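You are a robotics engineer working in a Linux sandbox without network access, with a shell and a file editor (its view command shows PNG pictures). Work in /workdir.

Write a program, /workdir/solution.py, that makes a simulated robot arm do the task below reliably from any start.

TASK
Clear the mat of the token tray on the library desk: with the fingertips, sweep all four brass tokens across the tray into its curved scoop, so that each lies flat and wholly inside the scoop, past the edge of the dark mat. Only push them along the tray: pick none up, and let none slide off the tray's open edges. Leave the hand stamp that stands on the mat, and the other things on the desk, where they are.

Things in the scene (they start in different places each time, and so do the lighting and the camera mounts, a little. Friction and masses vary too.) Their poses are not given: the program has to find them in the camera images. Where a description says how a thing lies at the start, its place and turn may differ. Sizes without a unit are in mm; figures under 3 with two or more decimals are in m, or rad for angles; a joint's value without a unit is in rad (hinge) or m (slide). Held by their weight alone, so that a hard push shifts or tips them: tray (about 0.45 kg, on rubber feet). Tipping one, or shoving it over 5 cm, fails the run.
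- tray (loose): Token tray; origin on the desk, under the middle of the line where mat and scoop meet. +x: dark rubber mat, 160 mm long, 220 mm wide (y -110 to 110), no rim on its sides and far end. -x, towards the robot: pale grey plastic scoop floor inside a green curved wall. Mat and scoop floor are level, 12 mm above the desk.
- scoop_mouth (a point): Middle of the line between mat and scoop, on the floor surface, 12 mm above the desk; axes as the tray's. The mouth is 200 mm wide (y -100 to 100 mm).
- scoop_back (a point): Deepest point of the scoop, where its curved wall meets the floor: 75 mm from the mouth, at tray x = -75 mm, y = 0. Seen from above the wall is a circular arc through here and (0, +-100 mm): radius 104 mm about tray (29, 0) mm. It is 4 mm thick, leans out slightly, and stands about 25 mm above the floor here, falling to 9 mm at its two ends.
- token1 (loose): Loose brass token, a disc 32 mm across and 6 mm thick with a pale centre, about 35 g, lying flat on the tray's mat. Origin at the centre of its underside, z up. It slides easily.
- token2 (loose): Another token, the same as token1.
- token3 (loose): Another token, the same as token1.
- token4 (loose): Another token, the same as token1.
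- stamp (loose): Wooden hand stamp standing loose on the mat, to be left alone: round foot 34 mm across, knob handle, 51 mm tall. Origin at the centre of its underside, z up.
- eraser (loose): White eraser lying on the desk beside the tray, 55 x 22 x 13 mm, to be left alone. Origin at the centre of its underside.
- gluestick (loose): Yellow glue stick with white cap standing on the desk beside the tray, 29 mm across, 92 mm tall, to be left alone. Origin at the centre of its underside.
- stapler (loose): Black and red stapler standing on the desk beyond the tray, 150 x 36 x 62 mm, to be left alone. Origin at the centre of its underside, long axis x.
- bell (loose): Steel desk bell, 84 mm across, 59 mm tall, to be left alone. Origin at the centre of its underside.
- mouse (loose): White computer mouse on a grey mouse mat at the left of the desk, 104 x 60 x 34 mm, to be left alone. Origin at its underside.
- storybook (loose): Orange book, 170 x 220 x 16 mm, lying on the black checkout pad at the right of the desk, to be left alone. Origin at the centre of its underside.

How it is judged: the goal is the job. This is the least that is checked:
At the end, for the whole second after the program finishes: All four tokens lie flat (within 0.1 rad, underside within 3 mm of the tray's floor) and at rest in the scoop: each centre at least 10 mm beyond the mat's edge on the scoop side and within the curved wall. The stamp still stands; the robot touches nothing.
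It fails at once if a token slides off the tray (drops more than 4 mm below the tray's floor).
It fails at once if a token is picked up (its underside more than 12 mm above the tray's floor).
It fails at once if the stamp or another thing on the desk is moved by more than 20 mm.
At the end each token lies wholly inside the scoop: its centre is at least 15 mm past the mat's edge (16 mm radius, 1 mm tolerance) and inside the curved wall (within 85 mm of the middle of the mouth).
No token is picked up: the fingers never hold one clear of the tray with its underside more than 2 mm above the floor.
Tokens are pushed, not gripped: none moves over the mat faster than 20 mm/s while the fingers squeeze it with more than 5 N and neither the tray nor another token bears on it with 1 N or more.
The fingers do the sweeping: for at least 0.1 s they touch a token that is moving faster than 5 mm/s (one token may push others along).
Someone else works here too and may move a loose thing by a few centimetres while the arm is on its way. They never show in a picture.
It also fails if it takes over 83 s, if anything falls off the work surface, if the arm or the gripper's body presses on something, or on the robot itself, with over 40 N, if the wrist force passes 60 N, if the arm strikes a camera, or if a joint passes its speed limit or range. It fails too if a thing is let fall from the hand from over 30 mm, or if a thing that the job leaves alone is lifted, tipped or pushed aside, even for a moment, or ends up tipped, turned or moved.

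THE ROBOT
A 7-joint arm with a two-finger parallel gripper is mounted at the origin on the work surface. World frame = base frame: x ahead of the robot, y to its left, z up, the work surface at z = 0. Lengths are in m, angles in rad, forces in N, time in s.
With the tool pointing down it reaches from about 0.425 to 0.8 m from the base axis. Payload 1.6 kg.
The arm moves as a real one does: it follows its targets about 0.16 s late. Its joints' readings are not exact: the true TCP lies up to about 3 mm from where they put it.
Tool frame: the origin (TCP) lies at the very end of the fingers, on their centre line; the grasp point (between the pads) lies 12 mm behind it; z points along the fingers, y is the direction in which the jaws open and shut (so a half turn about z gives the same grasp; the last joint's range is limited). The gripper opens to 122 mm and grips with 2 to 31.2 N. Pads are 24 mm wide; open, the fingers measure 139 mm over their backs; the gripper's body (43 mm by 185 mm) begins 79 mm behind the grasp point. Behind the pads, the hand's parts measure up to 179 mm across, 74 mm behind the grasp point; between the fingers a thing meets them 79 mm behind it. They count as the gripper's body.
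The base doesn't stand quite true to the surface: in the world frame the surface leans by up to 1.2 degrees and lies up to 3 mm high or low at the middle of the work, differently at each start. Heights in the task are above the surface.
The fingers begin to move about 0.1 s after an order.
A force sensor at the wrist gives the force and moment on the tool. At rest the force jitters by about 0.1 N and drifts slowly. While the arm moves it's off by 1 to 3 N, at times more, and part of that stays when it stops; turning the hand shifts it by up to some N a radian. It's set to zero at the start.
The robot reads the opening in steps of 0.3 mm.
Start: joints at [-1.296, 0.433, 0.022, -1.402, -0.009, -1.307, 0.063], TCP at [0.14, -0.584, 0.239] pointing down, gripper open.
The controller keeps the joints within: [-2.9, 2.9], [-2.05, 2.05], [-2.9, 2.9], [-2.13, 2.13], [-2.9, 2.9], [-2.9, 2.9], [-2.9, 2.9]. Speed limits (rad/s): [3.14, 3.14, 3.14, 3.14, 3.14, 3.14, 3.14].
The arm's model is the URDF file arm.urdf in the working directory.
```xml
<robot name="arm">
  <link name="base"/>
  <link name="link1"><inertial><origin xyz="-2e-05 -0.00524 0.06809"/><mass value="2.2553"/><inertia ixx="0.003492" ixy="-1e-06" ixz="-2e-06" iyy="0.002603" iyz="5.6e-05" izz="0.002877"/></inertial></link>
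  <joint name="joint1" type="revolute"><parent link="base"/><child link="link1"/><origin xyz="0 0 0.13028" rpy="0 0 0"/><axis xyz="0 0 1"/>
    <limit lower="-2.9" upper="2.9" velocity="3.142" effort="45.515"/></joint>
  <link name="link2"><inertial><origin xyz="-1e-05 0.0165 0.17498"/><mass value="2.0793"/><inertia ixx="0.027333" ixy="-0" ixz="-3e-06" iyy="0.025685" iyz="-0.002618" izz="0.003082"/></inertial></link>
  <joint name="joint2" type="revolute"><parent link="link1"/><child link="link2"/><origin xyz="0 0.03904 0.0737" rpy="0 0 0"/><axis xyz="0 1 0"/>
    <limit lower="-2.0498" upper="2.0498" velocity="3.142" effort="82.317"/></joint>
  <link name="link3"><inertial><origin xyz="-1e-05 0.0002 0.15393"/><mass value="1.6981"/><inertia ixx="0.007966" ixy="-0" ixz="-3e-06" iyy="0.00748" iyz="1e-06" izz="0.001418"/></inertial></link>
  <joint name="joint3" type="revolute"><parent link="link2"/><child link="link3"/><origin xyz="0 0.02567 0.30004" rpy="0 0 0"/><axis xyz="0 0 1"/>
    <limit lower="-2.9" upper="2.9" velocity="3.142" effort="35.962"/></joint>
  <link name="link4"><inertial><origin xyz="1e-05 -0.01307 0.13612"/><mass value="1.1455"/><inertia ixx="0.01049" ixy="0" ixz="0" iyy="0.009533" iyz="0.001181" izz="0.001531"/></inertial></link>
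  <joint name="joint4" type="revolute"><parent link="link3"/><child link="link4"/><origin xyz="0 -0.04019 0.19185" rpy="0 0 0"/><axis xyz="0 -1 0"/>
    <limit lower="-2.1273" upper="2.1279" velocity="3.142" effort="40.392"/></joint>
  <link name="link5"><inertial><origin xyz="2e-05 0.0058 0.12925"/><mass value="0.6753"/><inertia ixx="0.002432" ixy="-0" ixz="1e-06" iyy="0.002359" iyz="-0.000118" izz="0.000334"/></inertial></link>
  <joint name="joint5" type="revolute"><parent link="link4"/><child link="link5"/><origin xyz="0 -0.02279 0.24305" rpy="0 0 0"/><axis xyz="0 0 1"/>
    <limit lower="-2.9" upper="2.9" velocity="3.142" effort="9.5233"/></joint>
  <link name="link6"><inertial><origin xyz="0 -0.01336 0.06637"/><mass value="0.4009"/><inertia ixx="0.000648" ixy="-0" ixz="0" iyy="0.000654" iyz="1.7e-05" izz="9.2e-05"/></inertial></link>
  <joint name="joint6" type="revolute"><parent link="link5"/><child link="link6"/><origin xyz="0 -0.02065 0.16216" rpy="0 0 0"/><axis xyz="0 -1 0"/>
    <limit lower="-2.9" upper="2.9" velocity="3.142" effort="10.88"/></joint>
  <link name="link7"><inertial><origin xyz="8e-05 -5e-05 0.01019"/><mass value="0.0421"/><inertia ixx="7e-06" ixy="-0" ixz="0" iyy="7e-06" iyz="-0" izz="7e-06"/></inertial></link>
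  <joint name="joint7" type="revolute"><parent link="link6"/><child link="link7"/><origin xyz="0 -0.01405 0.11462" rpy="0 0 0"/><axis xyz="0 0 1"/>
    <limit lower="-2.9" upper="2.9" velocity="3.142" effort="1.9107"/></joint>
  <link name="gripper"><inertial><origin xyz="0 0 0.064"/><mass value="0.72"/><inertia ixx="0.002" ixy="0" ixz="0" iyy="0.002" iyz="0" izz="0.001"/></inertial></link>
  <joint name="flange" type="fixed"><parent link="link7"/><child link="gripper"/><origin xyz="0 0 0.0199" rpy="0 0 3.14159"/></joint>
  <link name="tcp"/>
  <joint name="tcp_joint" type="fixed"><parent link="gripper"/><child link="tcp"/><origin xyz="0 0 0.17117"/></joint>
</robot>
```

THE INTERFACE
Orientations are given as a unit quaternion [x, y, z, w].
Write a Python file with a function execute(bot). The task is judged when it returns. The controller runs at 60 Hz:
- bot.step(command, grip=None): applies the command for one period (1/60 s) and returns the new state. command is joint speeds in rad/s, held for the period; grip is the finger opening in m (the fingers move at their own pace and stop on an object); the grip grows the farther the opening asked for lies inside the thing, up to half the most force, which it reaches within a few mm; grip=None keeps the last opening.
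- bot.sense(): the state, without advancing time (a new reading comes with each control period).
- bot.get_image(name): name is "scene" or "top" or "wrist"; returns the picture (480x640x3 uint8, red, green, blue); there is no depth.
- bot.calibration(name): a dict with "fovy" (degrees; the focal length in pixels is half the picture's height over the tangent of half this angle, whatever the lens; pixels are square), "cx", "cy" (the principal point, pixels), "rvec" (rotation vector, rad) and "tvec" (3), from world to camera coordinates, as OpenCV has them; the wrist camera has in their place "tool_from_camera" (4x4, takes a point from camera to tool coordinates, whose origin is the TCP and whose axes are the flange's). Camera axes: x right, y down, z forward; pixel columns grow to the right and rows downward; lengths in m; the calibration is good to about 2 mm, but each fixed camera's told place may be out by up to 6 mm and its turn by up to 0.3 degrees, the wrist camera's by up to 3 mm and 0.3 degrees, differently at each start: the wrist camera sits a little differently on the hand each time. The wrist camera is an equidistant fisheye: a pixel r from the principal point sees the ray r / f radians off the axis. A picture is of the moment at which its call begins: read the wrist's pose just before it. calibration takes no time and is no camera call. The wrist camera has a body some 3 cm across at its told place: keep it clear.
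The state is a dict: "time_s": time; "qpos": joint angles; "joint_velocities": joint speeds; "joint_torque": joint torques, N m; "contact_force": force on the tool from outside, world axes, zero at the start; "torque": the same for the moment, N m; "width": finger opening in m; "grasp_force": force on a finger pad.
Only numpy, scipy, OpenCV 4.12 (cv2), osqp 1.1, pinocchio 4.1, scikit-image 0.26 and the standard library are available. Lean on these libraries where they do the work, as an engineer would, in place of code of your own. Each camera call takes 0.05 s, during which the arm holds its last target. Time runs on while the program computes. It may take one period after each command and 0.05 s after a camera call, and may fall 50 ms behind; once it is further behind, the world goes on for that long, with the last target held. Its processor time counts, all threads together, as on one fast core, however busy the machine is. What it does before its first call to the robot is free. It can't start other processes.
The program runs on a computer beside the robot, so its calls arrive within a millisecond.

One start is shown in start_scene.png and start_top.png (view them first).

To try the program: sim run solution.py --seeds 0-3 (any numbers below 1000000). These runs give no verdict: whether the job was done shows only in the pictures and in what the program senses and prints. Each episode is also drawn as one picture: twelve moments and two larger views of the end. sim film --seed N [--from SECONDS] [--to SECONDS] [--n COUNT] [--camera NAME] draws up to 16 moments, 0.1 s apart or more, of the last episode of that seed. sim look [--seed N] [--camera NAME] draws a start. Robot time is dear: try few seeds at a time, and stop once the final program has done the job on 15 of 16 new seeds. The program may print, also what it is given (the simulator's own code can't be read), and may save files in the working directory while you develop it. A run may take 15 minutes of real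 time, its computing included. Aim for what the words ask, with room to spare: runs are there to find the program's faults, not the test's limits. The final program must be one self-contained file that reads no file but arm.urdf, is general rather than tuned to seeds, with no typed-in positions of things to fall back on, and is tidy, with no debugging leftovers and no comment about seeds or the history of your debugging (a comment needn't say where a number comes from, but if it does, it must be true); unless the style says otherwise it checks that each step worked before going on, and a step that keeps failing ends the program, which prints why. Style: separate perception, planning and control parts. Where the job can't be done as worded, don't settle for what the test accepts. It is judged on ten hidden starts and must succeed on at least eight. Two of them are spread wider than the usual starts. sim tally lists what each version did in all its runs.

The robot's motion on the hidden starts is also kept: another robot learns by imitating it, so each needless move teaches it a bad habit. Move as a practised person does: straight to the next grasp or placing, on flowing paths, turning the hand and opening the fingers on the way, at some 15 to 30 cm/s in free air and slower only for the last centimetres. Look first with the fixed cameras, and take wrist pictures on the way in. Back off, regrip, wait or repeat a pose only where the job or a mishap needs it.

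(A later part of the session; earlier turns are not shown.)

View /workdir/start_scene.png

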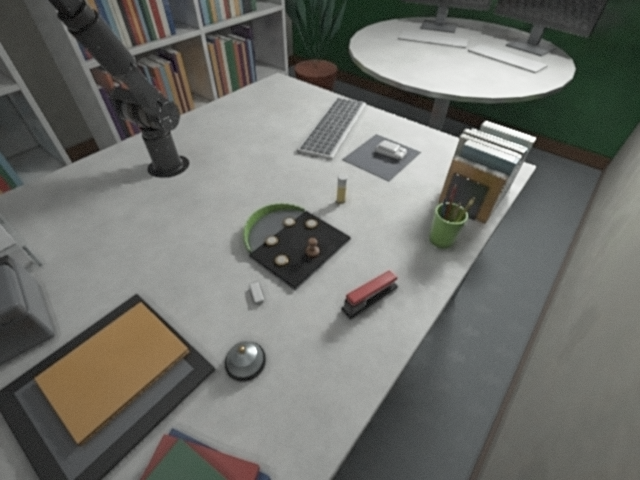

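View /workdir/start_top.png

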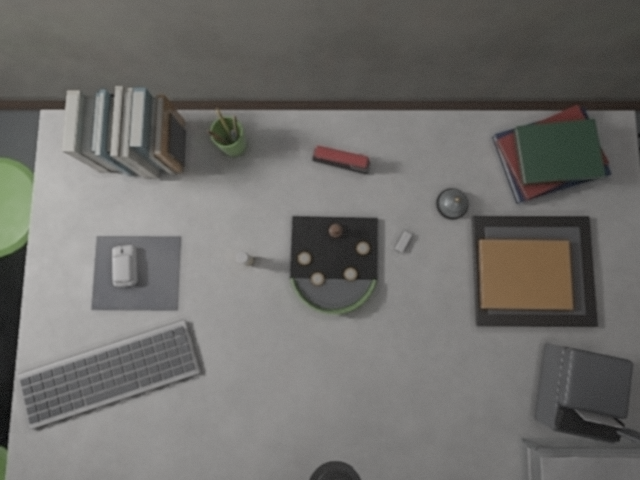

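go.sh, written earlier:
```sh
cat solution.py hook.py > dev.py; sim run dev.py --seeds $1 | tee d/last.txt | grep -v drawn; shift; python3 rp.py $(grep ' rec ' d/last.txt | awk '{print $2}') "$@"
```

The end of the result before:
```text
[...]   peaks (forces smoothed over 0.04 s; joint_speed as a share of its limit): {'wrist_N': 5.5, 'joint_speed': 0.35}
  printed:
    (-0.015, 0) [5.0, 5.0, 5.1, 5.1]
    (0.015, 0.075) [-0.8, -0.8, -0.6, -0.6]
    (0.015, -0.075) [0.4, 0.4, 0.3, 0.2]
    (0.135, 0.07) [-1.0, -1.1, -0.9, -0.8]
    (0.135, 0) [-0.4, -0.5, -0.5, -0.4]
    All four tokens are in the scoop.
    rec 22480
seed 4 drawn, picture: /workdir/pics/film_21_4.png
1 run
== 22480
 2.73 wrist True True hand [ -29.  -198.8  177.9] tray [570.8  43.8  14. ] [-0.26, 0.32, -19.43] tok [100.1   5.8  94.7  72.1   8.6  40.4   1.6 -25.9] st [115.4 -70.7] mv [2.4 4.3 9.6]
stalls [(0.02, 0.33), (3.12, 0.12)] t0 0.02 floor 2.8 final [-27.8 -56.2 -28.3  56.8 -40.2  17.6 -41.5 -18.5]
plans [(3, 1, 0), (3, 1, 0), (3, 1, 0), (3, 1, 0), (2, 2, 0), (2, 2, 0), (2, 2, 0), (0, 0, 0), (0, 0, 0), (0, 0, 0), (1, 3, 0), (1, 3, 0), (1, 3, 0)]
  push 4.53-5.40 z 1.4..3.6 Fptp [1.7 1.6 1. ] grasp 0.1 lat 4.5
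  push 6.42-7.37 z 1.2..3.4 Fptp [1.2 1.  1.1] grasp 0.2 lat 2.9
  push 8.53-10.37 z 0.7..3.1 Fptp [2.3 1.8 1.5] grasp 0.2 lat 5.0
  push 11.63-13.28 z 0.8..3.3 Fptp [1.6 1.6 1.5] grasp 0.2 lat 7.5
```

```bash
cd /workdir; bash go.sh 100-107 | grep -v -E "peaks|printed|plans"
```

```bash
cd /workdir; sed -n '1,60p;275,470p' solution.py; awk 'length>120{print FILENAME": "FNR}' solution.py
```

```bash
cd /workdir; sed -n '470,$p' solution.py
```

```text
seed 100: ran (16.76 s, 0.19 s of it while the program computed)
    Looking again: the hand bumped into something while lifting.
    All four tokens are in the scoop.
    rec 21697
seed 101: ran (16.57 s, 0.14 s of it while the program computed)
    All four tokens are in the scoop.
    rec 21154
seed 102: ran (15.96 s, 0.12 s of it while the program computed)
    All four tokens are in the scoop.
    rec 42949
seed 103: ran (16.7 s, 0.05 s of it while the program computed)
    All four tokens are in the scoop.
    rec 63578
seed 104: ran (16.09 s, 0.31 s of it while the program computed)
    All four tokens are in the scoop.
    rec 87751
seed 105: ran (15.77 s, 0.07 s of it while the program computed)
    All four tokens are in the scoop.
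    rec 72470
seed 106: ran (16.98 s, 0.32 s of it while the program computed)
    All four tokens are in the scoop.
    rec 62844
seed 107: ran (15.77 s, 0.22 s of it while the program computed)
    All four tokens are in the scoop.
    rec 43332
8 run
== 21697
 2.11 wrist True True hand [ -15.  -232.3  188.9] tray [548.7 -81.5  12.6] [-0.14, 0.47, -21.27] tok [ 35.1 -55.7 123.5 -61.4  77.1  59.3   3.3  39.3] st [124.6  10.6] mv [ 2.2  4.8 12.1]
 5.47 wrist True True hand [-18.6 -27.6   4.7] tray [543.3 -80.1  14.5] [-0.61, 1.05, -21.46] tok [-44.  -16.6 123.1 -62.6  77.4  56.6   3.4  36.7] st [126.3   6. ] mv [3.2 3.4 4.8]
 5.79 wrist True True hand [ -2.4 -17.6  24.5] tray [542.4 -80.8  14.2] [-0.54, 1.14, -21.08] tok [-43.5 -13.7 123.2 -60.   77.1  60.5   3.2  40. ] st [126.4  11.8] mv [3.9 5.8 1.2]
 7.49 wrist True True hand [-20.8  30.8   6. ] tray [541.7 -82.5  14.2] [-0.5, 1.0, -21.52] tok [-43.5 -13.7 123.7 -63.9  77.3  56.9 -44.5  20. ] st [125.8   4.6] mv [3.9 7.2 1.9]
10.51 wrist False True hand [39.3  2.8 27.4] tray [541.3 -81.3  14.1] [-0.53, 0.99, -21.48] tok [-43.7 -15.2 123.7 -64.2 -30.5  59.5 -45.7  19.4] st [124.2   4.6] mv [0. 0. 0.]
14.46 wrist True True hand [ -8.8  45.  142.9] tray [540.9 -79.4  14.2] [-0.47, 0.99, -21.44] tok [-43.9 -15.8 -24.4 -56.2 -30.5  59.6 -44.9  19.9] st [126.2   4.3] mv [4.6 2.  1.9]
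stalls [(0.02, 0.19)] t0 0.02 floor 0.2 final [-44.  -15.8 -24.5 -56.  -30.6  59.4 -44.7  20.1]
  push 3.96-5.24 z 1.4..2.6 Fptp [1.5 1.3 1.6] grasp 0.1 lat 2.4
  push 6.36-7.26 z 1.1..3.3 Fptp [1.7 1.2 1.2] grasp 0.2 lat 3.6
  push 8.38-9.82 z 0.6..3.0 Fptp [2.3 1.9 1.9] grasp 0.3 lat 4.7
  push 11.16-13.09 z 5.0..6.3 Fptp [5.5 2.2 4.2] grasp 5.4 lat 9.7
== 21154
stalls [(0.02, 0.14)] t0 0.02 floor -0.6 final [-28.5  55.4 -29.2 -56.3 -39.8 -18.8 -41.3  18.8]
  push 4.72-6.19 z 0.6..3.6 Fptp [2.3 1.8 1.8] grasp 0.1 lat 1.6
  push 7.14-8.11 z 1.0..2.8 Fptp [1.7 1.8 1. ] grasp 0.2 lat 5.3
  push 9.28-10.86 z 1.2..3.1 Fptp [1.8 1.8 2.4] grasp 0.3 lat 3.9
  push 12.24-14.11 z 0.4..3.2 Fptp [2.1 1.7 1.9] grasp 0.4 lat 3.4
== 42949
stalls [(0.02, 0.14), (2.38, 0.12)] t0 0.02 floor 2.9 final [-39.9  17.8 -28.4 -54.4 -27.5  56.  -41.3 -15.8]
  push 4.16-5.01 z 1.1..3.5 Fptp [1.  1.1 1.2] grasp 0.1 lat 4.3
  push 6.06-7.26 z 0.9..3.2 Fptp [1.5 1.9 1.8] grasp 0.1 lat 2.1
  push 8.49-10.29 z 0.5..3.4 Fptp [1.4 1.5 2.1] grasp 0.2 lat 2.1
  push 11.51-13.56 z 0.5..3.1 Fptp [1.5 1.3 1.8] grasp 0.2 lat 6.1
== 63578
 2.62 wrist True True hand [ -71.6 -107.2  184.4] tray [580.    3.5  11.3] [0.78, -0.1, 16.37] tok [ 76.4  62.9 128.6  24.2  45.7 -37.   16.5  49.9] st [115.4 -67.6] mv [ 1.1  4.7 13. ]
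 6.05 wrist True True hand [ -8.3 -54.5   8.1] tray [579.5   4.3   9.3] [0.39, -0.52, 15.98] tok [ 76.2  62.8 128.1  23.3 -30.  -59.9  16.4  49.5] st [115.4 -70.6] mv [4.  1.5 1. ]
 8.53 wrist True True hand [-28.7  -6.    7. ] tray [580.2   5.3   9.8] [0.32, -0.61, 16.0] tok [ 76.   62.6 128.3  23.3 -29.9 -60.  -42.5 -26.4] st [115.3 -71.8] mv [7.4 0.  0.4]
stalls [(2.62, 0.12)] t0 0.02 floor 0.2 final [-29.2  53.3 -41.5  16.9 -29.7 -60.5 -42.8 -27.2]
  push 4.62-5.82 z 0.9..3.8 Fptp [1.5 1.4 1.1] grasp 0.1 lat 2.1
  push 6.98-8.30 z 1.4..3.3 Fptp [1.6 1.9 1.8] grasp 0.4 lat 3.2
  push 9.60-11.72 z 1.0..3.2 Fptp [2.9 1.5 2.1] grasp 0.5 lat 7.2
  push 12.83-14.30 z 1.3..3.2 Fptp [2.2 1.6 2.5] grasp 0.6 lat 4.5
== 87751
 2.28 wrist True True hand [  -4.3 -214.4  186.1] tray [502.6  15.8  13.2] [0.18, 0.45, -17.5] tok [ 34.8 -44.5  85.   11.7 120.7 -72.2   8.6  17.5] st [113.9  76.4] mv [1.6 4.4 9.9]
stalls [(0.02, 0.13), (2.68, 0.12), (5.87, 0.12), (10.54, 0.12)] t0 0.02 floor -0.6 final [-42.8 -15.8 -31.7  58.9 -30.7 -54.8 -42.   19.4]
  push 4.40-5.63 z 1.7..3.3 Fptp [1.7 2.6 1.6] grasp 0.1 lat 4.7
  push 6.64-7.56 z 1.3..2.9 Fptp [1.  1.5 1.6] grasp 0.1 lat 1.9
  push 8.68-10.31 z 1.3..2.8 Fptp [2.3 3.5 1.4] grasp 0.3 lat 6.0
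  push 11.69-13.61 z 1.4..3.0 Fptp [1.8 1.4 1.3] grasp 0.4 lat 7.4
== 72470
 8.09 wrist True True hand [-22.3  23.6   6.8] tray [577.   80.2  16.1] [0.36, 0.39, 19.1] tok [104.7  67.9 -42.5  14.7  53.3 -12.8 -42.4 -18.4] st [118.2  -7.3] mv [4.3 2.7 2.1]
10.57 wrist True True hand [ -4.1 -55.3   7.4] tray [576.6  79.5  16.3] [0.29, 0.49, 19.09] tok [104.7  67.4 -42.4  14.4 -28.4 -60.8 -42.1 -18.9] st [118.2  -7.5] mv [4.9 0.  2.3]
stalls [(0.02, 0.14)] t0 0.02 floor -0.2 final [-27.3  53.2 -43.   14.6 -28.5 -61.7 -42.5 -19.1]
  push 4.54-5.41 z 1.4..3.2 Fptp [1.2 1.5 1.4] grasp 0.2 lat 6.2
  push 6.59-7.86 z 1.3..3.4 Fptp [1.8 2.1 1.4] grasp 0.2 lat 5.0
  push 8.89-10.32 z 1.0..2.8 Fptp [3.1 3.1 1.9] grasp 0.2 lat 4.5
  push 11.62-13.38 z 0.8..3.2 Fptp [1.8 1.7 1.4] grasp 0.3 lat 7.9
== 62844
stalls [(0.02, 0.19), (5.96, 0.15), (6.34, 0.12), (8.41, 0.12)] t0 0.02 floor -0.5 final [-27.5  54.1 -39.9  17.8 -41.8 -19.6 -27.9 -57. ]
  push 4.29-5.72 z 1.4..3.0 Fptp [2.  2.  1.5] grasp 0.1 lat 3.4
  push 6.91-8.18 z 1.1..3.0 Fptp [2.3 1.6 1.4] grasp 0.2 lat 2.1
  push 9.42-11.27 z 0.9..2.9 Fptp [1.3 2.1 1.2] grasp 0.2 lat 5.2
  push 12.57-14.58 z 0.7..3.2 Fptp [2.2 2.6 2.1] grasp 0.4 lat 2.1
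== 43332
10.67 wrist True True hand [-23.4  26.9   8. ] tray [539.5   8.   11.7] [-0.06, 0.17, 10.51] tok [-42.7  11.7 100.   79.3 -29.3 -57.9 -41.7 -21.7] st [109.2 -82.6] mv [7.3 0.  0.2]
stalls [(0.02, 0.28)] t0 0.02 floor 1.3 final [-43.2  11.8 -28.2  55.  -29.4 -58.3 -41.9 -21.6]
  push 4.45-5.23 z 1.4..3.1 Fptp [0.9 0.8 0.9] grasp 0.1 lat 2.5
  push 6.33-7.90 z 1.2..3.1 Fptp [1.3 2.9 1.5] grasp 0.2 lat 6.0
  push 9.10-10.43 z 1.5..3.2 Fptp [2.1 1.5 1.3] grasp 0.2 lat 6.9
  push 11.63-13.37 z 1.7..3.1 Fptp [1.5 1.9 1.8] grasp 0.5 lat 4.7
```

```text
"""Sweep four tokens across a tray into its scoop.

The fingers are held a little apart, so that a token seats itself against their
two edges as against a fork and can be steered along a curve. A fixed camera gives
the first layout, wrist pictures taken on the way keep it up to date, and one light
touch of the mat gives the height at which the fingertips sweep.

Parts: perception (Picture, Scene), planning (plan_stroke and the paths),
control (Trajectory, Arm) and the task that joins them (Sweeper).
Units are m, rad, N and s. A hand pose is (x, y, z, yaw) with the fingers pointing
down; the hand pushes towards its own -x side.
"""
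from collections import deque
from dataclasses import dataclass
from functools import cache, cached_property
from itertools import product

import cv2
import numpy as np
import pinocchio as pin
from scipy import fft, signal
from scipy.interpolate import BPoly
from scipy.optimize import approx_fprime, linear_sum_assignment

cv2.setNumThreads(1)

# The tray frame has its origin in the middle of the scoop's mouth, on the floor.
FLOOR_HEIGHT = 0.012
MAT_LENGTH, MAT_HALF_WIDTH = 0.160, 0.110
WALL_CENTRE, WALL_RADIUS, WALL_THICKNESS = np.array([0.029, 0.0]), 0.104, 0.004
TOKEN_COUNT, TOKEN_RADIUS, TOKEN_HEIGHT = 4, 0.016, 0.006
STAMP_RADIUS, STAMP_HEIGHT = 0.017, 0.051
STAMP_SECTIONS = ((0.0, 0.017), (0.012, 0.017), (0.022, 0.008), (0.032, 0.009),
                  (0.040, 0.012), (0.047, 0.009))  # (height, radius)

FORK_GAP = 0.022
FINGER_HALF_WIDTH, FINGER_THICKNESS = 0.012, 0.0085
FORK_HALF_SIZE = np.array([FINGER_HALF_WIDTH, FORK_GAP / 2 + FINGER_THICKNESS])
SEAT_DISTANCE = 0.0215  # from the TCP to the centre of a token seated in the fork


class TaskError(Exception):
    """The job cannot go on; the message says why."""


def transform(frame, points):
    return points @ frame[:3, :3].T + frame[:3, 3]


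def planar_frame(x, y, z, yaw):
    return pin.SE3(pin.rpy.rpyToMatrix(0.0, 0.0, yaw), np.array([x, y, z])).homogeneous


def at_height(xy, z):
    return np.concatenate([xy, np.broadcast_to(z, xy.shape[:-1])[..., None]], axis=-1)


def unit(angle):
    return np.stack([np.cos(angle), np.sin(angle)], axis=-1)

    Its state is the tray's shift and turn, and the error in the wrist camera's turn.
    """
    FIRST_DOUBT = np.array([0.01, 0.01, 0.005, 0.015, 0.015, 0.05, 0.003, 0.003, 0.003])
    DRIFT = np.array([0.005, 0.005, 0.0002, 0.0003, 0.0003, 0.02, 0.0003, 0.0003, 0.0003])
    EDGE_NOISE, MIN_EDGES = 0.0006, 20

    def __init__(self):
        self.pose = None
        self.mount = np.eye(4)
        self.covariance = np.diag(self.FIRST_DOUBT**2)

    @staticmethod
    def _nudge(shift, turn):
        return pin.SE3(pin.exp3(turn), shift).homogeneous

    def update(self, picture):
        """Fit the tray to a picture; say whether it was found there."""
        if picture.on_wrist:
            picture.pose = picture.pose @ self.mount
            guess = NEAR_SEARCH.best_pose(picture, self.pose)
            covariance = self.covariance + np.diag(self.DRIFT**2)
        else:
            guess = WIDE_SEARCH.best_pose(picture, planar_frame(0.0, 0.0, FLOOR_HEIGHT, 0.0))
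            covariance = np.diag(np.where(self.DRIFT > 0.001, self.FIRST_DOUBT, 1e-5)**2)
        rays, index = find_mat_edges(picture, guess)
        if len(index) < self.MIN_EDGES:
            return False
        prior = np.linalg.inv(covariance)

        def misfit(state):
            camera = np.linalg.solve(guess @ self._nudge(state[:3], state[3:6]),
                                     picture.pose @ self._nudge(np.zeros(3), state[6:]))
            directions = rays @ camera[:3, :3].T
            hits = camera[:2, 3] - directions[:, :2] * (camera[2, 3] / directions[:, 2:])
            return np.einsum("ij,ij->i", hits - EDGE_POINTS[index], EDGE_NORMALS[index])

        state, tolerance = np.zeros(9), 0.0005 if picture.on_wrist else 0.0015
        for scale in (8, 4, 2, 1, 1):
            error, jacobian = misfit(state), approx_fprime(state, misfit, 1e-6)
            weighted = jacobian.T / (1 + (error / (scale * tolerance))**4) / self.EDGE_NOISE**2
            information = prior + weighted @ jacobian
            state = state - np.linalg.solve(information, weighted @ error + prior @ state)
        agreeing = np.count_nonzero(np.abs(misfit(state)) < 2 * tolerance)
        if agreeing < max(self.MIN_EDGES, 0.6 * len(index)):
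            return False
        self.pose = guess @ self._nudge(state[:3], state[3:6])
        if picture.on_wrist:
            correction = self._nudge(np.zeros(3), state[6:])
            self.mount, picture.pose = self.mount @ correction, picture.pose @ correction
            self.covariance = np.linalg.inv(information)
        return True


def ring_kernels(*rings):
    radius = norm(np.moveaxis(np.indices((31, 31)), 0, -1) - 15.0) * TRAY_GRID.cell
    kernels = np.array([(radius >= inner) & (radius <= outer) for inner, outer in rings], np.float32)
    return kernels / kernels.sum(axis=(1, 2), keepdims=True)


TOKEN_ZONES = ring_kernels((0, 0.010), (0.012, 0.0156), (0.018, 0.022))  # centre, rim, surround


def zone_means(layers, seen):
    """For a token at each cell: each layer's mean over each zone, and the share of each zone in sight."""
    stack = np.array([*layers, np.ones_like(seen)], np.float32) * seen
    sums = signal.fftconvolve(stack[:, None], TOKEN_ZONES[None], axes=(2, 3))[..., 15:-15, 15:-15]
    return sums[:-1] / np.maximum(sums[-1], 0.1), sums[-1]


def strongest_spots(score, count, threshold):
    """The highest peaks of a raster over the tray, a token's width or so apart."""
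    score = cv2.GaussianBlur(score, (0, 0), 0.6) * (TRAY_MARGIN > 0)
    spots = []
    while len(spots) < count and score.max() > threshold:
        peak = TRAY_GRID.point(np.unravel_index(score.argmax(), score.shape))
        near = TRAY_GRID.discs([peak], 0.005)
        crown = np.maximum(score[near] - 0.8 * score.max(), 0)
        spots.append(crown @ TRAY_GRID.xy[near] / crown.sum())
        score[TRAY_GRID.discs([peak], 1.7 * TOKEN_RADIUS)] = 0
    return np.reshape(spots, (-1, 2)).astype(float)


def find_things_from_afar(view, eye):
    """(tokens, stamp) or None. From afar each is just a spot, and the stamp is the brownest."""
    layers = [view.light + 2 * view.warmth.clip(0), (view.red - view.blue) / (view.light + 0.05)]
    ((centre, rim, surround), (brownness, _, _)), _ = zone_means(layers, view.seen)
    spots = strongest_spots((centre + rim) / 2 - surround, TOKEN_COUNT + 1, 0.08)
    if len(spots) <= TOKEN_COUNT:
        return None
    stamp = TRAY_GRID.sample(brownness, spots).argmax()
    parallax = (eye[2] - STAMP_HEIGHT / 3) / (eye[2] - TOKEN_HEIGHT)
    return np.delete(spots, stamp, axis=0), eye[:2] + parallax * (spots[stamp] - eye[:2])


def find_tokens(view):
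    """Tokens in a close view, and a raster of how much of a token's rim would be in sight.

    A token shows as a brass rim round a pale centre or, in glare, as a bright disc on the mat.
    """
    ((centre, rim, surround), light), (centre_in_sight, in_sight, _) = zone_means([view.warm, view.light], view.seen)
    ring = (rim - 0.5 * surround) * np.clip(np.minimum(in_sight, centre_in_sight) / 0.25, 0, 1) * (light[0] > 0.35)
    disc = (np.minimum(light[0], light[1]) - light[2]) * (in_sight > 0.8)
    return strongest_spots(np.maximum(ring, disc) - centre, TOKEN_COUNT, 0.5), in_sight


def stamp_silhouette(foot, eye):
    """The stamp's outline in a view drawn at the height of the tokens' tops."""
    heights = np.linspace(0, STAMP_SECTIONS[-1][0], 16)
    radii = np.interp(heights, *zip(*STAMP_SECTIONS))
    growth = (eye[2] - TOKEN_HEIGHT) / (eye[2] - heights)
    return TRAY_GRID.discs(eye[:2] + growth[:, None] * (foot - eye[:2]), growth * radii)


def find_stamp(view, eye, tokens):
    """The stamp's foot in a view of the tray, or None."""
    usable = view.seen & ~TRAY_GRID.discs(tokens, TOKEN_RADIUS + 0.002)
    wood = (view.warm * usable).astype(np.float32)
    solid = cv2.blur(wood, (15, 15)) * (TRAY_MARGIN > 0)
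    if solid.max() < 0.4:
        return None
    foot = TRAY_GRID.point(np.unravel_index(solid.argmax(), solid.shape))
    reach = 16
    evidence = cv2.copyMakeBorder((wood - 0.4) * usable, *[reach] * 4, cv2.BORDER_CONSTANT)
    for _ in range(2):
        outline = stamp_silhouette(foot, eye).astype(np.uint8)
        left, top, width, height = cv2.boundingRect(outline)
        if not width:
            return None
        score = cv2.matchTemplate(evidence[top:top + height + 2 * reach, left:left + width + 2 * reach],
                                  outline[top:top + height, left:left + width].astype(np.float32), cv2.TM_CCORR)
        shift = np.array(np.unravel_index(score.argmax(), score.shape)) - reach
        foot = foot + shift * TRAY_GRID.cell * (eye[2] - STAMP_HEIGHT / 3) / (eye[2] - TOKEN_HEIGHT)
    outline = stamp_silhouette(foot, eye)
    shown = outline & usable
    if (shown.sum() * TRAY_GRID.cell**2 < 0.75 * np.pi * STAMP_RADIUS**2 or shown.sum() < 0.7 * outline.sum()
            or wood[shown].mean() < 0.55):
        return None
    return foot


class Scene:
    """What is known of the tray and, in its frame, of the things on and around it."""

    def __init__(self):
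        self.tray = TrayTracker()
        self.tokens = self.stamp = None
        self.token_lost = np.zeros(TOKEN_COUNT, bool)
        self.stamp_lost = False
        self.clutter = np.zeros(TRAY_GRID.shape, bool)

    @property
    def complete(self):
        return not (self.token_lost.any() or self.stamp_lost)

    def survey(self, picture):
        """Take the whole layout from a fixed camera; say whether everything was found."""
        if not self.tray.update(picture):
            return False
        view, eye = picture.view(self.tray.pose, TRAY_GRID, TOKEN_HEIGHT), picture.eye(self.tray.pose)
        things = find_things_from_afar(view, eye)
        if things is None:
            return False
        self.tokens, rough_stamp = things
        stamp = find_stamp(view, eye, self.tokens)
        self.stamp = rough_stamp if stamp is None else stamp
        self._update_clutter(view, eye)
        return True

    def refresh(self, picture):
        """Update what a wrist picture shows and remember the rest; say whether it showed the tray."""
        if not self.tray.update(picture):
            return False
        view, eye = picture.view(self.tray.pose, TRAY_GRID, TOKEN_HEIGHT), picture.eye(self.tray.pose)
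        found, in_sight = find_tokens(view)
        stamp = find_stamp(view, eye, found)
        if stamp is not None:
            self.stamp, self.stamp_lost = stamp, False
        else:
            expected = stamp_silhouette(self.stamp, eye) & view.seen
            self.stamp_lost |= bool(expected.sum() > 200 and view.warm[expected].mean() < 0.3)

        # A token that is out of sight has most likely stayed where it was.
        exposed = (TRAY_GRID.sample(in_sight, self.tokens) > 0.75) | self.token_lost
        exposed &= ~TRAY_GRID.sample(stamp_silhouette(self.stamp, eye), self.tokens)
        distance = norm(self.tokens[:, None] - found)
        known, new = linear_sum_assignment(distance + 0.05 * (~exposed[:, None] & (distance > 0.010)))
        credible = exposed[known] | (distance[known, new] < 0.07)
        known, new = known[credible], new[credible]
        self.tokens[known] = found[new]
        self.token_lost |= exposed
        self.token_lost[known] = False
        self._update_clutter(view, eye)
        return True

    def _update_clutter(self, view, eye):
        """Mark dark or vivid things that stand beside the mat."""
```

```text
        """Mark dark or vivid things that stand beside the mat."""
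        hidden = cv2.dilate((stamp_silhouette(self.stamp, eye) | ~view.seen).astype(np.uint8), np.ones((13, 13))) > 0
        beside = (TRAY_MARGIN < -0.006) & (TRAY_GRID.xy[..., 0] > 0) & ~hidden
        marked = beside & ((view.light < 0.35) | (view.membership(view.red - view.blue, 0.25, 0.45) > 0.5))
        self.clutter[beside] = cv2.morphologyEx(marked.astype(np.uint8), cv2.MORPH_OPEN, np.ones((3, 3)))[beside] > 0


# ----------------------------------------------------------------------------
# Planning (in the tray frame)
# ----------------------------------------------------------------------------

SLOTS = np.array([(-0.029, -0.056), (-0.042, -0.019), (-0.042, 0.019), (-0.029, 0.056)])
# A push's bend: how far its first and last directions turn from the straight line, and how far
# the hand is at first skewed from the direction of travel. A seated token tolerates some skew.
BENDS = np.radians([(first, last, skew) for first in (0, -15, 15, -32, 32, -52, 52, -75, 75)
                    for last, skew in ((0, 0), (-25, 0), (25, 0), (0, -25), (0, 25))])
LANDING_GAP = 0.008
# Sinking against a token would jam it onto the rubber, so the fingertips rise a little as they push.
SWEEP_HEIGHT, SWEEP_RISE = 0.0020, 0.0009
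MAX_HAND_TURN = np.radians(115)
FORBIDDEN = 100.0
FORK_OUTLINE = FORK_HALF_SIZE * np.array([(-1, -1), (-1, 1), (1, -1), (1, 0), (1, 1)])


@dataclass
class Stroke:
    token: int
    slot: int
    bend: int
    poses: np.ndarray  # hand poses from the landing to the end of the push


def bezier(controls, count):
    """Points of a Bezier curve; the control points and the result run along the first axis."""
    return BPoly(np.asarray(controls)[:, None], [0, 1])(np.linspace(0, 1, count))


def push_curves(token, slot, bend, count):
    """Token places, hand places and hand yaws of pushes; arguments broadcast, samples come first."""
    line = slot - token
    heading, handle = np.arctan2(line[..., 1], line[..., 0]), 0.4 * norm(line)[..., None]
    controls = np.array(np.broadcast_arrays(token, token + handle * unit(heading + bend[..., 0]),
                                            slot - handle * unit(heading + bend[..., 1]), slot))
    centres, backward = bezier(controls, count), -bezier(np.diff(controls, axis=0), count)
    yaws = np.unwrap(np.arctan2(backward[..., 1], backward[..., 0]), axis=0)
    yaws += np.multiply.outer(1 - np.linspace(0, 1, count)**2, np.broadcast_to(bend[..., 2], yaws.shape[1:]))
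    hands = centres + SEAT_DISTANCE * unit(yaws)
    landing = hands[:1] + LANDING_GAP * unit(yaws[:1])
    return np.concatenate([centres[:1], centres]), np.concatenate([landing, hands]), np.concatenate([yaws[:1], yaws])


def fork_distance(hands, axes, point):
    """Distance from the fork's footprint to a point; `axes` are the hands' x axes."""
    dx, dy = point[0] - hands[..., 0], point[1] - hands[..., 1]
    along = np.abs(dx * axes[..., 0] + dy * axes[..., 1]) - FORK_HALF_SIZE[0]
    across = np.abs(dy * axes[..., 0] - dx * axes[..., 1]) - FORK_HALF_SIZE[1]
    return np.sqrt(np.maximum(along, 0)**2 + np.maximum(across, 0)**2)


def crowding(clearance, wanted, least=-np.inf):
    """Cost of passing nearer than wanted: 1 on touching, forbidding below the least clearance."""
    return np.maximum(1 - clearance / wanted, 0)**2 + FORBIDDEN * (clearance < least)


def plan_stroke(scene, hand_xy, must_touch, current=None):
    """The first stroke of the cheapest way to fill the scoop, or None if it is full.

    Costs are in metres of travel. `must_touch` asks for a landing well inside the mat;
    `current` is the stroke under way, which is kept unless another is clearly better.
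    """
    waiting = np.flatnonzero(~in_scoop(scene.tokens))
    if not len(waiting):
        return None
    # Axes: sample, waiting token, slot, bend.
    centres, hands, yaws = push_curves(scene.tokens[waiting, None, None], SLOTS[:, None], BENDS, 16)
    axes = unit(yaws)
    corners = (hands + FORK_OUTLINE[:, :1, None, None, None, None] * axes
               + FORK_OUTLINE[:, 1:, None, None, None, None] * axes[..., ::-1] * (-1, 1))

    def meeting(other):
        fork = fork_distance(hands, axes, other) - TOKEN_RADIUS
        passing = np.minimum(fork, norm(centres - other) - 2 * TOKEN_RADIUS).min(axis=0)
        return crowding(fork[0], 0.009, 0.003) + 0.05 * crowding(passing, 0.004)

    room = cv2.distanceTransform((~(WALL | scene.clutter)).astype(np.uint8), cv2.DIST_L2, 5) * TRAY_GRID.cell
    stamp_gap = norm(centres - scene.stamp) - STAMP_RADIUS - TOKEN_RADIUS
    margin = mat_margin(centres)
    cost = (norm(np.diff(hands, axis=0)).sum(axis=0)
            + 0.06 * np.abs(np.diff(yaws, axis=0)).sum(axis=0) + 0.02 * (np.abs(yaws[0]) + np.abs(yaws[-1]))
            + 0.05 * np.abs(BENDS[:, 2]) + FORBIDDEN * (np.abs(yaws).max(axis=0) > MAX_HAND_TURN)
            + 2 * crowding(fork_distance(hands, axes, scene.stamp).min(axis=0) - STAMP_RADIUS, 0.016, 0.004)
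            + 2 * crowding(stamp_gap.min(axis=0), 0.014, np.minimum(0.004, stamp_gap[0] - 0.0005))
            + crowding(margin.min(axis=0), 0.022, np.minimum(0.012, margin[0] - 0.0005))
            + crowding(TRAY_GRID.sample(room, centres).min(axis=0) - TOKEN_RADIUS, 0.007)
            + 2 * crowding(TRAY_GRID.sample(room, corners).min(axis=(0, 1)), 0.012)
            + 3 * np.maximum(-mat_margin(corners).min(axis=(0, 1)), 0))
    for token in scene.tokens[in_scoop(scene.tokens)]:
        cost += meeting(token)
    past_token = [meeting(scene.tokens[token]) for token in waiting]
    past_slot = [meeting(slot) for slot in SLOTS]

    def options(left, filled):
        """(cost per bend, token, slot) of each possible next stroke, later strokes included."""
        for i, slot in product(left, set(range(len(SLOTS))) - filled):
            yield (cost[i, slot] + sum(past_token[j][i, slot] for j in left - {i})
                   + sum(past_slot[j][i, slot] for j in filled), cheapest(left - {i}, filled | {slot}), i, slot)

    @cache
    def cheapest(left, filled):
        return min((now.min() + later for now, later, _, _ in options(left, filled)), default=0.0)

    choices = []
    for now, later, i, slot in options(frozenset(range(len(waiting))), frozenset()):
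        # A token that is hemmed in for now may come free once the others are gone.
        total = now + min(later, FORBIDDEN / 2) + 0.3 * norm(hands[0, i, slot] - hand_xy)
        if must_touch:
            total += crowding(mat_margin(corners[:, 0, i, slot]).min(axis=0), 0.015)
        if current is not None and (current.token, current.slot) == (waiting[i], slot):
            total[current.bend] -= 0.06
        choices.append((total.min(), waiting[i], slot, total.argmin()))
    total, token, slot, bend = min(choices)
    if total > 0.9 * FORBIDDEN:
        raise TaskError("no token that is left can be reached and pushed without touching something else")
    _, hands, yaws = push_curves(scene.tokens[token], SLOTS[slot], BENDS[bend], 60)
    heights = SWEEP_HEIGHT + np.linspace(0, SWEEP_RISE, len(yaws))
    return Stroke(token, slot, bend, np.column_stack([hands, heights, yaws]))


def raised(pose, height):
    return np.array([pose[0], pose[1], height, pose[3]])


def clears_stamp(poses, stamp):
    """Whether a path keeps as far from the stamp as is wanted, or as its two ends allow."""
    gap = fork_distance(poses[:, :2], unit(poses[:, 3]), stamp) - STAMP_RADIUS
    low = poses[:, 2] < STAMP_HEIGHT + 0.012
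    return bool(np.all(gap[low] > min(0.017, max(min(gap[0], gap[-1]) - 0.003, 0.002))))


def lift_off(start, height):
    """The control point that takes the fork up and slightly back, off the token it has pushed."""
    return raised(start, height) + np.r_[0.008 * unit(start[3]), 0, 0] * (start[2] < TOKEN_HEIGHT)


def approach_path(start, goal):
    """From afar: stay high above the desk's things, then come down from overhead."""
    above = raised(goal, 0.17)
    return bezier([start, raised((start + goal) / 2, max(start[2], above[2])), above, above, goal], 200)


def hop_path(start, goal, stamp):
    """The lowest arch from one pose over the tray to another that clears the stamp."""
    line = (goal - start)[:2]
    aside = np.array([-line[1], line[0]]) / max(norm(line), 1e-9)
    aside = np.r_[-np.copysign(1, aside @ (stamp - start[:2])) * aside, 0, 0]
    for height, swerve in ((0.032, 0), (0.032, 0.02), (0.032, 0.05), (0.075, 0), (0.100, 0)):
        leave, arrive = lift_off(start, max(height, start[2])), raised(goal, max(height, goal[2], 0.7 * start[2]))
        poses = bezier([start, leave, leave + 0.5 * swerve * aside, arrive + swerve * aside, arrive, goal], 120)
        if clears_stamp(poses, stamp):
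            return poses
    corners = [start, raised(start, leave[2]), arrive, goal]
    return np.vstack([np.linspace(a, b, 40) for a, b in zip(corners, corners[1:])])


def withdrawal_path(start):
    """Up and over the scoop, to where the wrist camera sees all of it past the fingers."""
    goal = raised(start, 0.10) - np.r_[0.025 * unit(start[3]), 0, 0]
    return bezier([start, lift_off(start, max(0.05, start[2])), goal], 60)


def bent_path(poses, goal):
    """A path bent smoothly towards a new end, with most of the bend made early."""
    travelled = np.r_[0, np.cumsum(norm(np.diff(poses[:, :3], axis=0)))]
    phase = np.minimum(travelled / max(0.75 * travelled[-1], 1e-9), 1)
    return poses + (phase**2 * (3 - 2 * phase))[:, None] * (goal - poses[-1])


# ----------------------------------------------------------------------------
# Control (in the world frame)
# ----------------------------------------------------------------------------

PERIOD = 1 / 60
CAMERA_PERIODS = 3
FREE_SPEED, PUSH_SPEED, CREEP_SPEED, TOUCH_SPEED = 0.28, 0.10, 0.022, 0.012
ACCELERATION, TURN_RATE = 0.6, 1.6


class Trajectory:
    """A path of hand poses, timed within speed and acceleration limits and ending at rest.

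    Its first `creep` metres are taken slowly.
    """

    def __init__(self, poses, speed, start_speed=0.0, creep=0.0):
        steps = np.diff(poses, axis=0)
        travel = np.r_[0, np.cumsum(np.hypot(norm(steps[:, :3]), 0.02 * steps[:, 3]) + 1e-9)]
        self.travel = np.linspace(0, travel[-1], max(int(travel[-1] / 0.0005), 12))
        self.poses = np.column_stack([np.interp(self.travel, travel, column) for column in poses.T])
        step = self.travel[1]
        slope = np.gradient(self.poses, step, axis=0)
        curvature = np.convolve(norm(np.gradient(slope[:, :3], step, axis=0)), np.ones(9) / 9, "same")
        limit = np.minimum.reduce([np.where(self.travel < creep, CREEP_SPEED, speed),
                                   TURN_RATE / (np.abs(slope[:, 3]) + 1e-9),
                                   np.sqrt(1.5 * ACCELERATION / (curvature + 1e-9))])**2
        limit[0], limit[-1] = start_speed**2, 0.0
        gain = 2 * ACCELERATION * self.travel
        self.speeds = np.sqrt(np.minimum(np.minimum.accumulate(limit - gain) + gain,
                                         np.minimum.accumulate((limit + gain)[::-1])[::-1] - gain).clip(0))
        self.times = np.r_[0, np.cumsum(2 * step / (self.speeds[1:] + self.speeds[:-1]))]
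        self.clock = 0.0

    def _now(self, values):
        return np.interp(self.clock, self.times, values)

    @property
    def pose(self):
        return np.array([self._now(column) for column in self.poses.T])

    @property
    def speed(self):
        return self._now(self.speeds)

    @property
    def distance_left(self):
        return self.travel[-1] - self._now(self.travel)

    def rest(self, distance=np.inf):
        """The poses still ahead, up to a distance."""
        ahead = self.travel - self._now(self.travel)
        return np.vstack([self.pose, self.poses[(ahead > 0) & (ahead <= distance)]])


class Servo:
    """Turns wanted joint angles into orders that the joints follow evenly, all equally late.

    The drives are PID loops behind a lag, and stop integrating while any joint moves fast.
    Friction stalls a joint each time it reverses, which would dip the fingertips by more than
    their clearance. So each reversal adds an extra order that overcomes the friction at once,
    and that fades as the drive's integrator takes over.
    """
    START = np.array([-1.296, 0.433, 0.022, -1.402, -0.009, -1.307, 0.063])
    LAGS = np.array([0.087, 0.040, 0.030])
    HEAVY = [0, 1, 3]  # the joints whose friction matters; the next five arrays are theirs
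    STIFFNESS = np.array([850.0, 1200.0, 560.0])  # N m / rad
    FRICTION = np.array([1.7, 2.5, 1.6])  # N m, with no load
    LOAD_FRICTION = np.array([0.0, 0.25, 0.11])  # share of the gravity torque
    FEEDBACK = np.array([0.4, 1.0, 1.0])
    STAND_IN = np.array([0.0, 0.5, 0.5])  # integral action while the drives have none
    INTEGRAL_TIME, INTEGRATING_BELOW = 0.24, 0.3  # s, rad/s
    REVERSAL_TRAVEL, REVERSAL_TIME = 0.0003, 0.05
    PULSE_SHARE, PULSE_TIME = 0.55, 0.08  # a brief overshoot of the extra order makes up for the lag
    MAX_SPEED = 2.4

    def __init__(self, joints, torque, gravity):
        # The drives aim at the start angles, though the joints may rest anywhere within their play.
        self.target = self.START.copy() if np.allclose(joints, self.START, rtol=0, atol=0.012) else joints.copy()
        self.stages = np.array([joints] * (len(self.LAGS) + 1))  # the wanted angles, ever more lagged
        self.extra, self.pulse, self.error = np.zeros((3, len(self.HEAVY)))
        self.observe(joints, gravity)
        self.sliding = np.clip((torque - gravity)[self.HEAVY] / self.friction, -1, 1)

    def observe(self, joints, gravity):
        self.friction = self.FRICTION + self.LOAD_FRICTION * np.abs(gravity[self.HEAVY])
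        self.error += 0.5 * (np.clip((self.stages[-1] - joints)[self.HEAVY], -0.01, 0.01) - self.error)

    def pass_period(self):
        before = self.stages.copy()
        for stage, lag in enumerate(self.LAGS, 1):
            self.stages[stage] += (self.stages[stage - 1] - self.stages[stage]) * PERIOD / (lag + PERIOD)
        travel = self.stages - before
        if np.abs(travel[-2]).max() < self.INTEGRATING_BELOW * PERIOD:
            self.extra -= (self.extra + self.pulse) * PERIOD / self.INTEGRAL_TIME
        else:
            self.extra += self.STAND_IN * self.error * PERIOD / self.INTEGRAL_TIME
        most = 2 * PERIOD / self.REVERSAL_TIME
        sliding = np.clip(self.sliding + np.clip(travel[1, self.HEAVY] / self.REVERSAL_TRAVEL, -most, most), -1, 1)
        change = (sliding - self.sliding) * self.friction / self.STIFFNESS
        self.sliding = sliding
        self.extra += change
        self.pulse += self.PULSE_SHARE * change - self.pulse * PERIOD / self.PULSE_TIME

    def order(self, joints):
        """The joint speeds to order for the next period."""
        self.stages[0] = joints
        self.pass_period()
        gap = joints - self.target
        gap[self.HEAVY] += self.extra + self.pulse + self.FEEDBACK * self.error
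        speeds = np.clip(gap / PERIOD, -self.MAX_SPEED, self.MAX_SPEED)
        self.target += speeds * PERIOD
        return speeds


class Arm:
    """Streams hand poses to the joints and watches the wrist force."""
    FREE_JOINTS = [0, 1, 3, 4, 5, 6]  # the third joint keeps the elbow up
    SHOULDER_HEIGHT, WRIST_TO_TCP, LEAST_SPAN = 0.204, 0.306, 0.456
    BUMP_FORCE, TOUCH_FORCE = 7.0, 1.5
    EASY_SQUEEZE, EASE_SPEED, MAX_EASE = 0.35, 0.003, 0.001

    def __init__(self, bot):
        self.model = pin.buildModelFromUrdf("arm.urdf")
        self.data, self.tcp = self.model.createData(), self.model.getFrameId("tcp")
        self.bot, self.state = bot, bot.sense()
        self.joints = np.array(self.state["qpos"])
        self.servo = Servo(self.joints, self.state["joint_torque"], self._gravity())
        self.forces = deque([np.array(self.state["contact_force"])] * 30, 30)
        tool = self.tool()
        self.pose = np.r_[tool[:3, 3], np.arctan2(tool[1, 0], tool[0, 0])]
        self.lean = pin.log3(tool[:3, :3] @ self._upright(self.pose[3]).T)
        self.trajectory = None
        self.guard_from = self.ease = 0.0

    @staticmethod
    def _upright(yaw):
        return pin.rpy.rpyToMatrix(np.pi, 0.0, yaw)

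    def tool(self, joints=None):
        pin.framesForwardKinematics(self.model, self.data, np.array(self.state["qpos"] if joints is None else joints))
        return self.data.oMf[self.tcp].homogeneous

    def _gravity(self):
        return pin.computeGeneralizedGravity(self.model, self.data, self.joints).copy()

    def _solve(self, pose):
        # Too near the base for the elbow to fold, the hand leans its wrist outwards.
        radius = norm(pose[:2])
        span = np.hypot(radius, pose[2] + self.WRIST_TO_TCP - self.SHOULDER_HEIGHT)
        tilt = max(self.LEAST_SPAN - span, 0) / self.WRIST_TO_TCP
        rotation = pin.exp3(self.lean + tilt * np.array([-pose[1], pose[0], 0]) / radius) @ self._upright(pose[3])
        position = pose[:3] + (0, 0, tilt * FINGER_HALF_WIDTH)
        joints = self.joints.copy()
        for _ in range(3):
            tool = self.tool(joints)
            error = np.r_[position - tool[:3, 3], pin.log3(rotation @ tool[:3, :3].T)]
            jacobian = pin.computeFrameJacobian(self.model, self.data, joints, self.tcp, pin.LOCAL_WORLD_ALIGNED)
            joints[self.FREE_JOINTS] += np.linalg.solve(jacobian[:, self.FREE_JOINTS], error)
        if (norm(error) > 0.001 or np.any(joints < self.model.lowerPositionLimit + 0.01)
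                or np.any(joints > self.model.upperPositionLimit - 0.01)):
            raise TaskError(f"the hand cannot reach {np.round(pose, 3)}")
        return joints

    def step(self, pose):
        """Order a hand pose for one period."""
        self.lean *= 0.95
        self.pose, self.joints = pose, self._solve(pose)
        now = self.bot.sense()["time_s"]
        for _ in range(round((now - self.state["time_s"]) / PERIOD)):
            self.servo.pass_period()
        self.state = self.bot.step(self.servo.order(self.joints), FORK_GAP)
        self.servo.observe(self.state["qpos"], self._gravity())
        self.forces.append(np.array(self.state["contact_force"]))

    def force_jump(self):
        """The wrist force now, less its level a moment ago."""
        forces = np.array(self.forces)
        return forces[-2:].mean(axis=0) - forces[:18].mean(axis=0)

    def start(self, poses, speed, creep=0.0):
        """Take a new path that begins at the present pose, keeping the present speed."""
        self.ease = 0.0
        self.trajectory = Trajectory(poses, speed, self.trajectory.speed if self.trajectory else 0.0, creep)

    def _advance(self, periods=1.0):
        self.trajectory.clock += periods * PERIOD
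        # A squeeze on the pads means that a seated token is being pressed down: ease upwards.
        squeeze = np.clip(self.state["grasp_force"] - self.EASY_SQUEEZE, 0, 1)
        self.ease = min(self.ease + squeeze * self.EASE_SPEED * PERIOD, self.MAX_EASE)
        self.step(self.trajectory.pose + (0, 0, self.ease, 0))

    def follow(self, distance_left=0.0):
        """Go on until so much of the path is left; on a bump stop and return False."""
        while self.trajectory.distance_left > distance_left + 1e-9:
            self._advance()
            if norm(self.force_jump()) > self.BUMP_FORCE and self.state["time_s"] > self.guard_from:
                # Coming free again makes the force jump too, which is no new bump.
                self.trajectory, self.guard_from = None, self.state["time_s"] + 0.9
                self.step(np.r_[self.tool()[:3, 3], self.pose[3]])
                return False
        return True

    def brake(self):
        """Come to rest along the present path."""
        poses = self.trajectory.rest(self.trajectory.speed**2 / (2 * ACCELERATION) + 0.002)
        if len(poses) > 1:
            self.start(poses, FREE_SPEED)
            self.follow()

    def hold(self, duration):
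        for _ in range(round(duration / PERIOD)):
            self.step(self.pose)

    def picture(self, name):
        """Take a picture. The target stands still meanwhile, so it is led before and caught up after."""
        if self.trajectory:
            self._advance(1 + CAMERA_PERIODS / 2)
            self.trajectory.clock += CAMERA_PERIODS / 2 * PERIOD
        else:
            self.step(self.pose)
        hand = (self.tool(), self.state["width"]) if name == "wrist" else None
        image = self.bot.get_image(name)
        return Picture(image, self.bot.calibration(name), hand)

    def touch_down(self, depth):
        """Sink slowly until the fingertips meet something; return where, or None."""
        self.trajectory = None
        for count in range(round(depth / TOUCH_SPEED / PERIOD)):
            self.step(self.pose - (0, 0, TOUCH_SPEED * PERIOD, 0))
            if self.force_jump()[2] > self.TOUCH_FORCE and count * PERIOD > 0.25:
                contact = self.tool()[:3, 3]
                self.step(raised(self.pose, self.pose[2] + 0.16 * TOUCH_SPEED))
                return contact
        return None


# ----------------------------------------------------------------------------
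# The task
# ----------------------------------------------------------------------------

class Sweeper:
    TOUCH_RANGE = 0.008  # the floor is sought from this far above where the camera puts it
    MAX_SETBACKS, MAX_DETOURS, MAX_PUSHES = 5, 2, 10
    TIME_LIMIT = 72.0

    def __init__(self, bot):
        self.scene = Scene()
        self.arm = Arm(bot)
        self.floor_point = None  # where the fingertips touched the mat
        self.setbacks = self.pushes = 0
        self.pushed = set()

    def _frame(self):
        """The tray frame, put at the height where the fingertips found its floor, and its yaw."""
        frame = self.scene.tray.pose.copy()
        if self.floor_point is not None:
            frame[:3, 3] += frame[:3, 2] * ((self.floor_point - frame[:3, 3]) @ frame[:3, 2])
        return frame, np.arctan2(frame[1, 0], frame[0, 0])

    def to_world(self, poses):
        frame, yaw = self._frame()
        return np.concatenate([transform(frame, poses[..., :3]), poses[..., 3:] + yaw], axis=-1)

    def to_tray(self, poses):
        frame, yaw = self._frame()
        return np.concatenate([transform(np.linalg.inv(frame), poses[..., :3]), poses[..., 3:] - yaw], axis=-1)

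    @property
    def hand(self):
        return self.to_tray(self.arm.pose)

    def go(self, poses, speed=FREE_SPEED, creep=0.0):
        self.arm.start(self.to_world(poses), speed, creep)

    def look(self):
        return self.scene.refresh(self.arm.picture("wrist"))

    def plan(self, current=None):
        if any(not in_scoop(self.scene.tokens[token]) for token in self.pushed):
            # The fingertips may have passed over that token: feel for the floor afresh.
            self.floor_point, self.pushed = None, set()
        return plan_stroke(self.scene, self.hand[:2], self.floor_point is None, current)

    def landing(self, stroke):
        return raised(stroke.poses[0], self.TOUCH_RANGE if self.floor_point is None else SWEEP_HEIGHT)

    def recover(self, reason):
        """After a setback, rise to where the wrist camera sees the whole tray and find everything again."""
        for side in (1, -1, 0):
            self.setbacks += 1
            if self.setbacks > self.MAX_SETBACKS:
                break
            print(f"Looking again: {reason}.")
            self.go(hop_path(self.hand, np.array([-0.01, 0.05 * side, 0.15, 0.0]), self.scene.stamp))
            if not self.arm.follow():
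                reason = "the hand bumped into something"
            elif self.look() and self.scene.complete:
                return
        raise TaskError(reason)

    def set_off(self, stroke):
        """Start towards a stroke's landing; return the distances from it at which to take pictures."""
        if norm(self.hand[:2]) > 0.3:
            self.go(approach_path(self.hand, self.landing(stroke)))
            return [0.25, 0.14, 0.055]
        self.go(hop_path(self.hand, self.landing(stroke), self.scene.stamp))
        length = self.arm.trajectory.distance_left
        return [length - 0.014, 0.5 * length]  # the first shows the token just pushed

    def steer(self, stroke):
        """Bend the path under way to a stroke's landing; say whether that could be done."""
        rest, goal = self.to_tray(self.arm.trajectory.rest()), self.landing(stroke)
        poses = bent_path(rest, goal)
        shift = norm((goal - rest[-1]) * (1, 1, 0, 0.03))
        if shift > 0.5 * self.arm.trajectory.distance_left or not clears_stamp(poses, self.scene.stamp):
            return False
        self.go(poses)
        return True

    def fly_in(self, stroke):
        """Bring the fork down behind a token, steering by wrist pictures. Return (stroke, trouble)."""
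        looks, sighted, detours = self.set_off(stroke), False, 0
        while looks:
            if not self.arm.follow(looks.pop(0)):
                return stroke, "the hand bumped into something on its way"
            sighted |= self.look()
            if not (looks or (sighted and self.scene.complete)):
                self.arm.brake()
                return stroke, "a token, the stamp or the tray is not where it was expected"
            stroke = self.plan(stroke)
            if stroke is None:
                self.arm.brake()
                return None, None
            if not self.steer(stroke):
                self.arm.brake()
                detours += 1
                if detours > self.MAX_DETOURS:
                    return stroke, "the way to the token keeps changing"
                looks = self.set_off(stroke)[1:]
        return stroke, None if self.arm.follow() else "the fingers came down on something"

    def find_floor(self):
        """Touch the mat to learn its height. Return the trouble, if any."""
        contact = self.arm.touch_down(2 * self.TOUCH_RANGE)
        if contact is None:
            return "the fingertips did not meet the mat"
        if transform(np.linalg.inv(self.scene.tray.pose), contact)[2] > TOKEN_HEIGHT:
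            return "the fingertips met something above the mat"
        self.floor_point = contact
        return None

    def push(self, stroke):
        """Push a token to its slot, where the next picture has to show it. Return the trouble, if any."""
        self.pushes += 1
        if self.pushes > self.MAX_PUSHES:
            raise TaskError("the pushes keep failing to bring the tokens into the scoop")
        self.pushed.add(stroke.token)
        self.go(np.vstack([self.hand, stroke.poses]), PUSH_SPEED, creep=LANDING_GAP - 0.003)
        self.scene.token_lost[stroke.token] = True
        if not self.arm.follow():
            return "a push was blocked"
        self.scene.tokens[stroke.token] = SLOTS[stroke.slot]
        return None

    def withdraw(self):
        """Lift the hand away and count the tokens in the scoop. Return the trouble, if any."""
        self.go(withdrawal_path(self.hand))
        if not self.arm.follow():
            return "the hand bumped into something while lifting"
        self.scene.token_lost[:] = True
        if not (self.look() and self.scene.complete and in_scoop(self.scene.tokens).all()):
            return "not all the tokens are seen in the scoop"
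        return None

    def run(self):
        if not any(self.scene.survey(self.arm.picture(name)) for name in ("top", "scene", "top")):
            raise TaskError("the fixed cameras do not show the tray with four tokens and the stamp")
        while self.arm.state["time_s"] < self.TIME_LIMIT:
            stroke = self.plan()
            if stroke is None:
                trouble = self.withdraw()
                if not trouble:
                    self.arm.hold(0.2)
                    return
            else:
                stroke, trouble = self.fly_in(stroke)
                if stroke and not trouble and self.floor_point is None:
                    trouble = self.find_floor()
                if stroke and not trouble:
                    trouble = self.push(stroke)
            if trouble:
                self.recover(trouble)
        raise TaskError("time is running out")

    def lift_clear(self):
        """Leave the hand where it touches nothing."""
        self.arm.trajectory = None
        if self.arm.pose[2] < 0.10:
            self.arm.start(np.array([self.arm.pose, raised(self.arm.pose, 0.11)]), FREE_SPEED)
            self.arm.follow()


def execute(bot):
    sweeper = Sweeper(bot)
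    try:
        sweeper.run()
        print("All four tokens are in the scoop.")
    except TaskError as error:
        print(f"Stopped: {error}.")
        sweeper.lift_clear()
```

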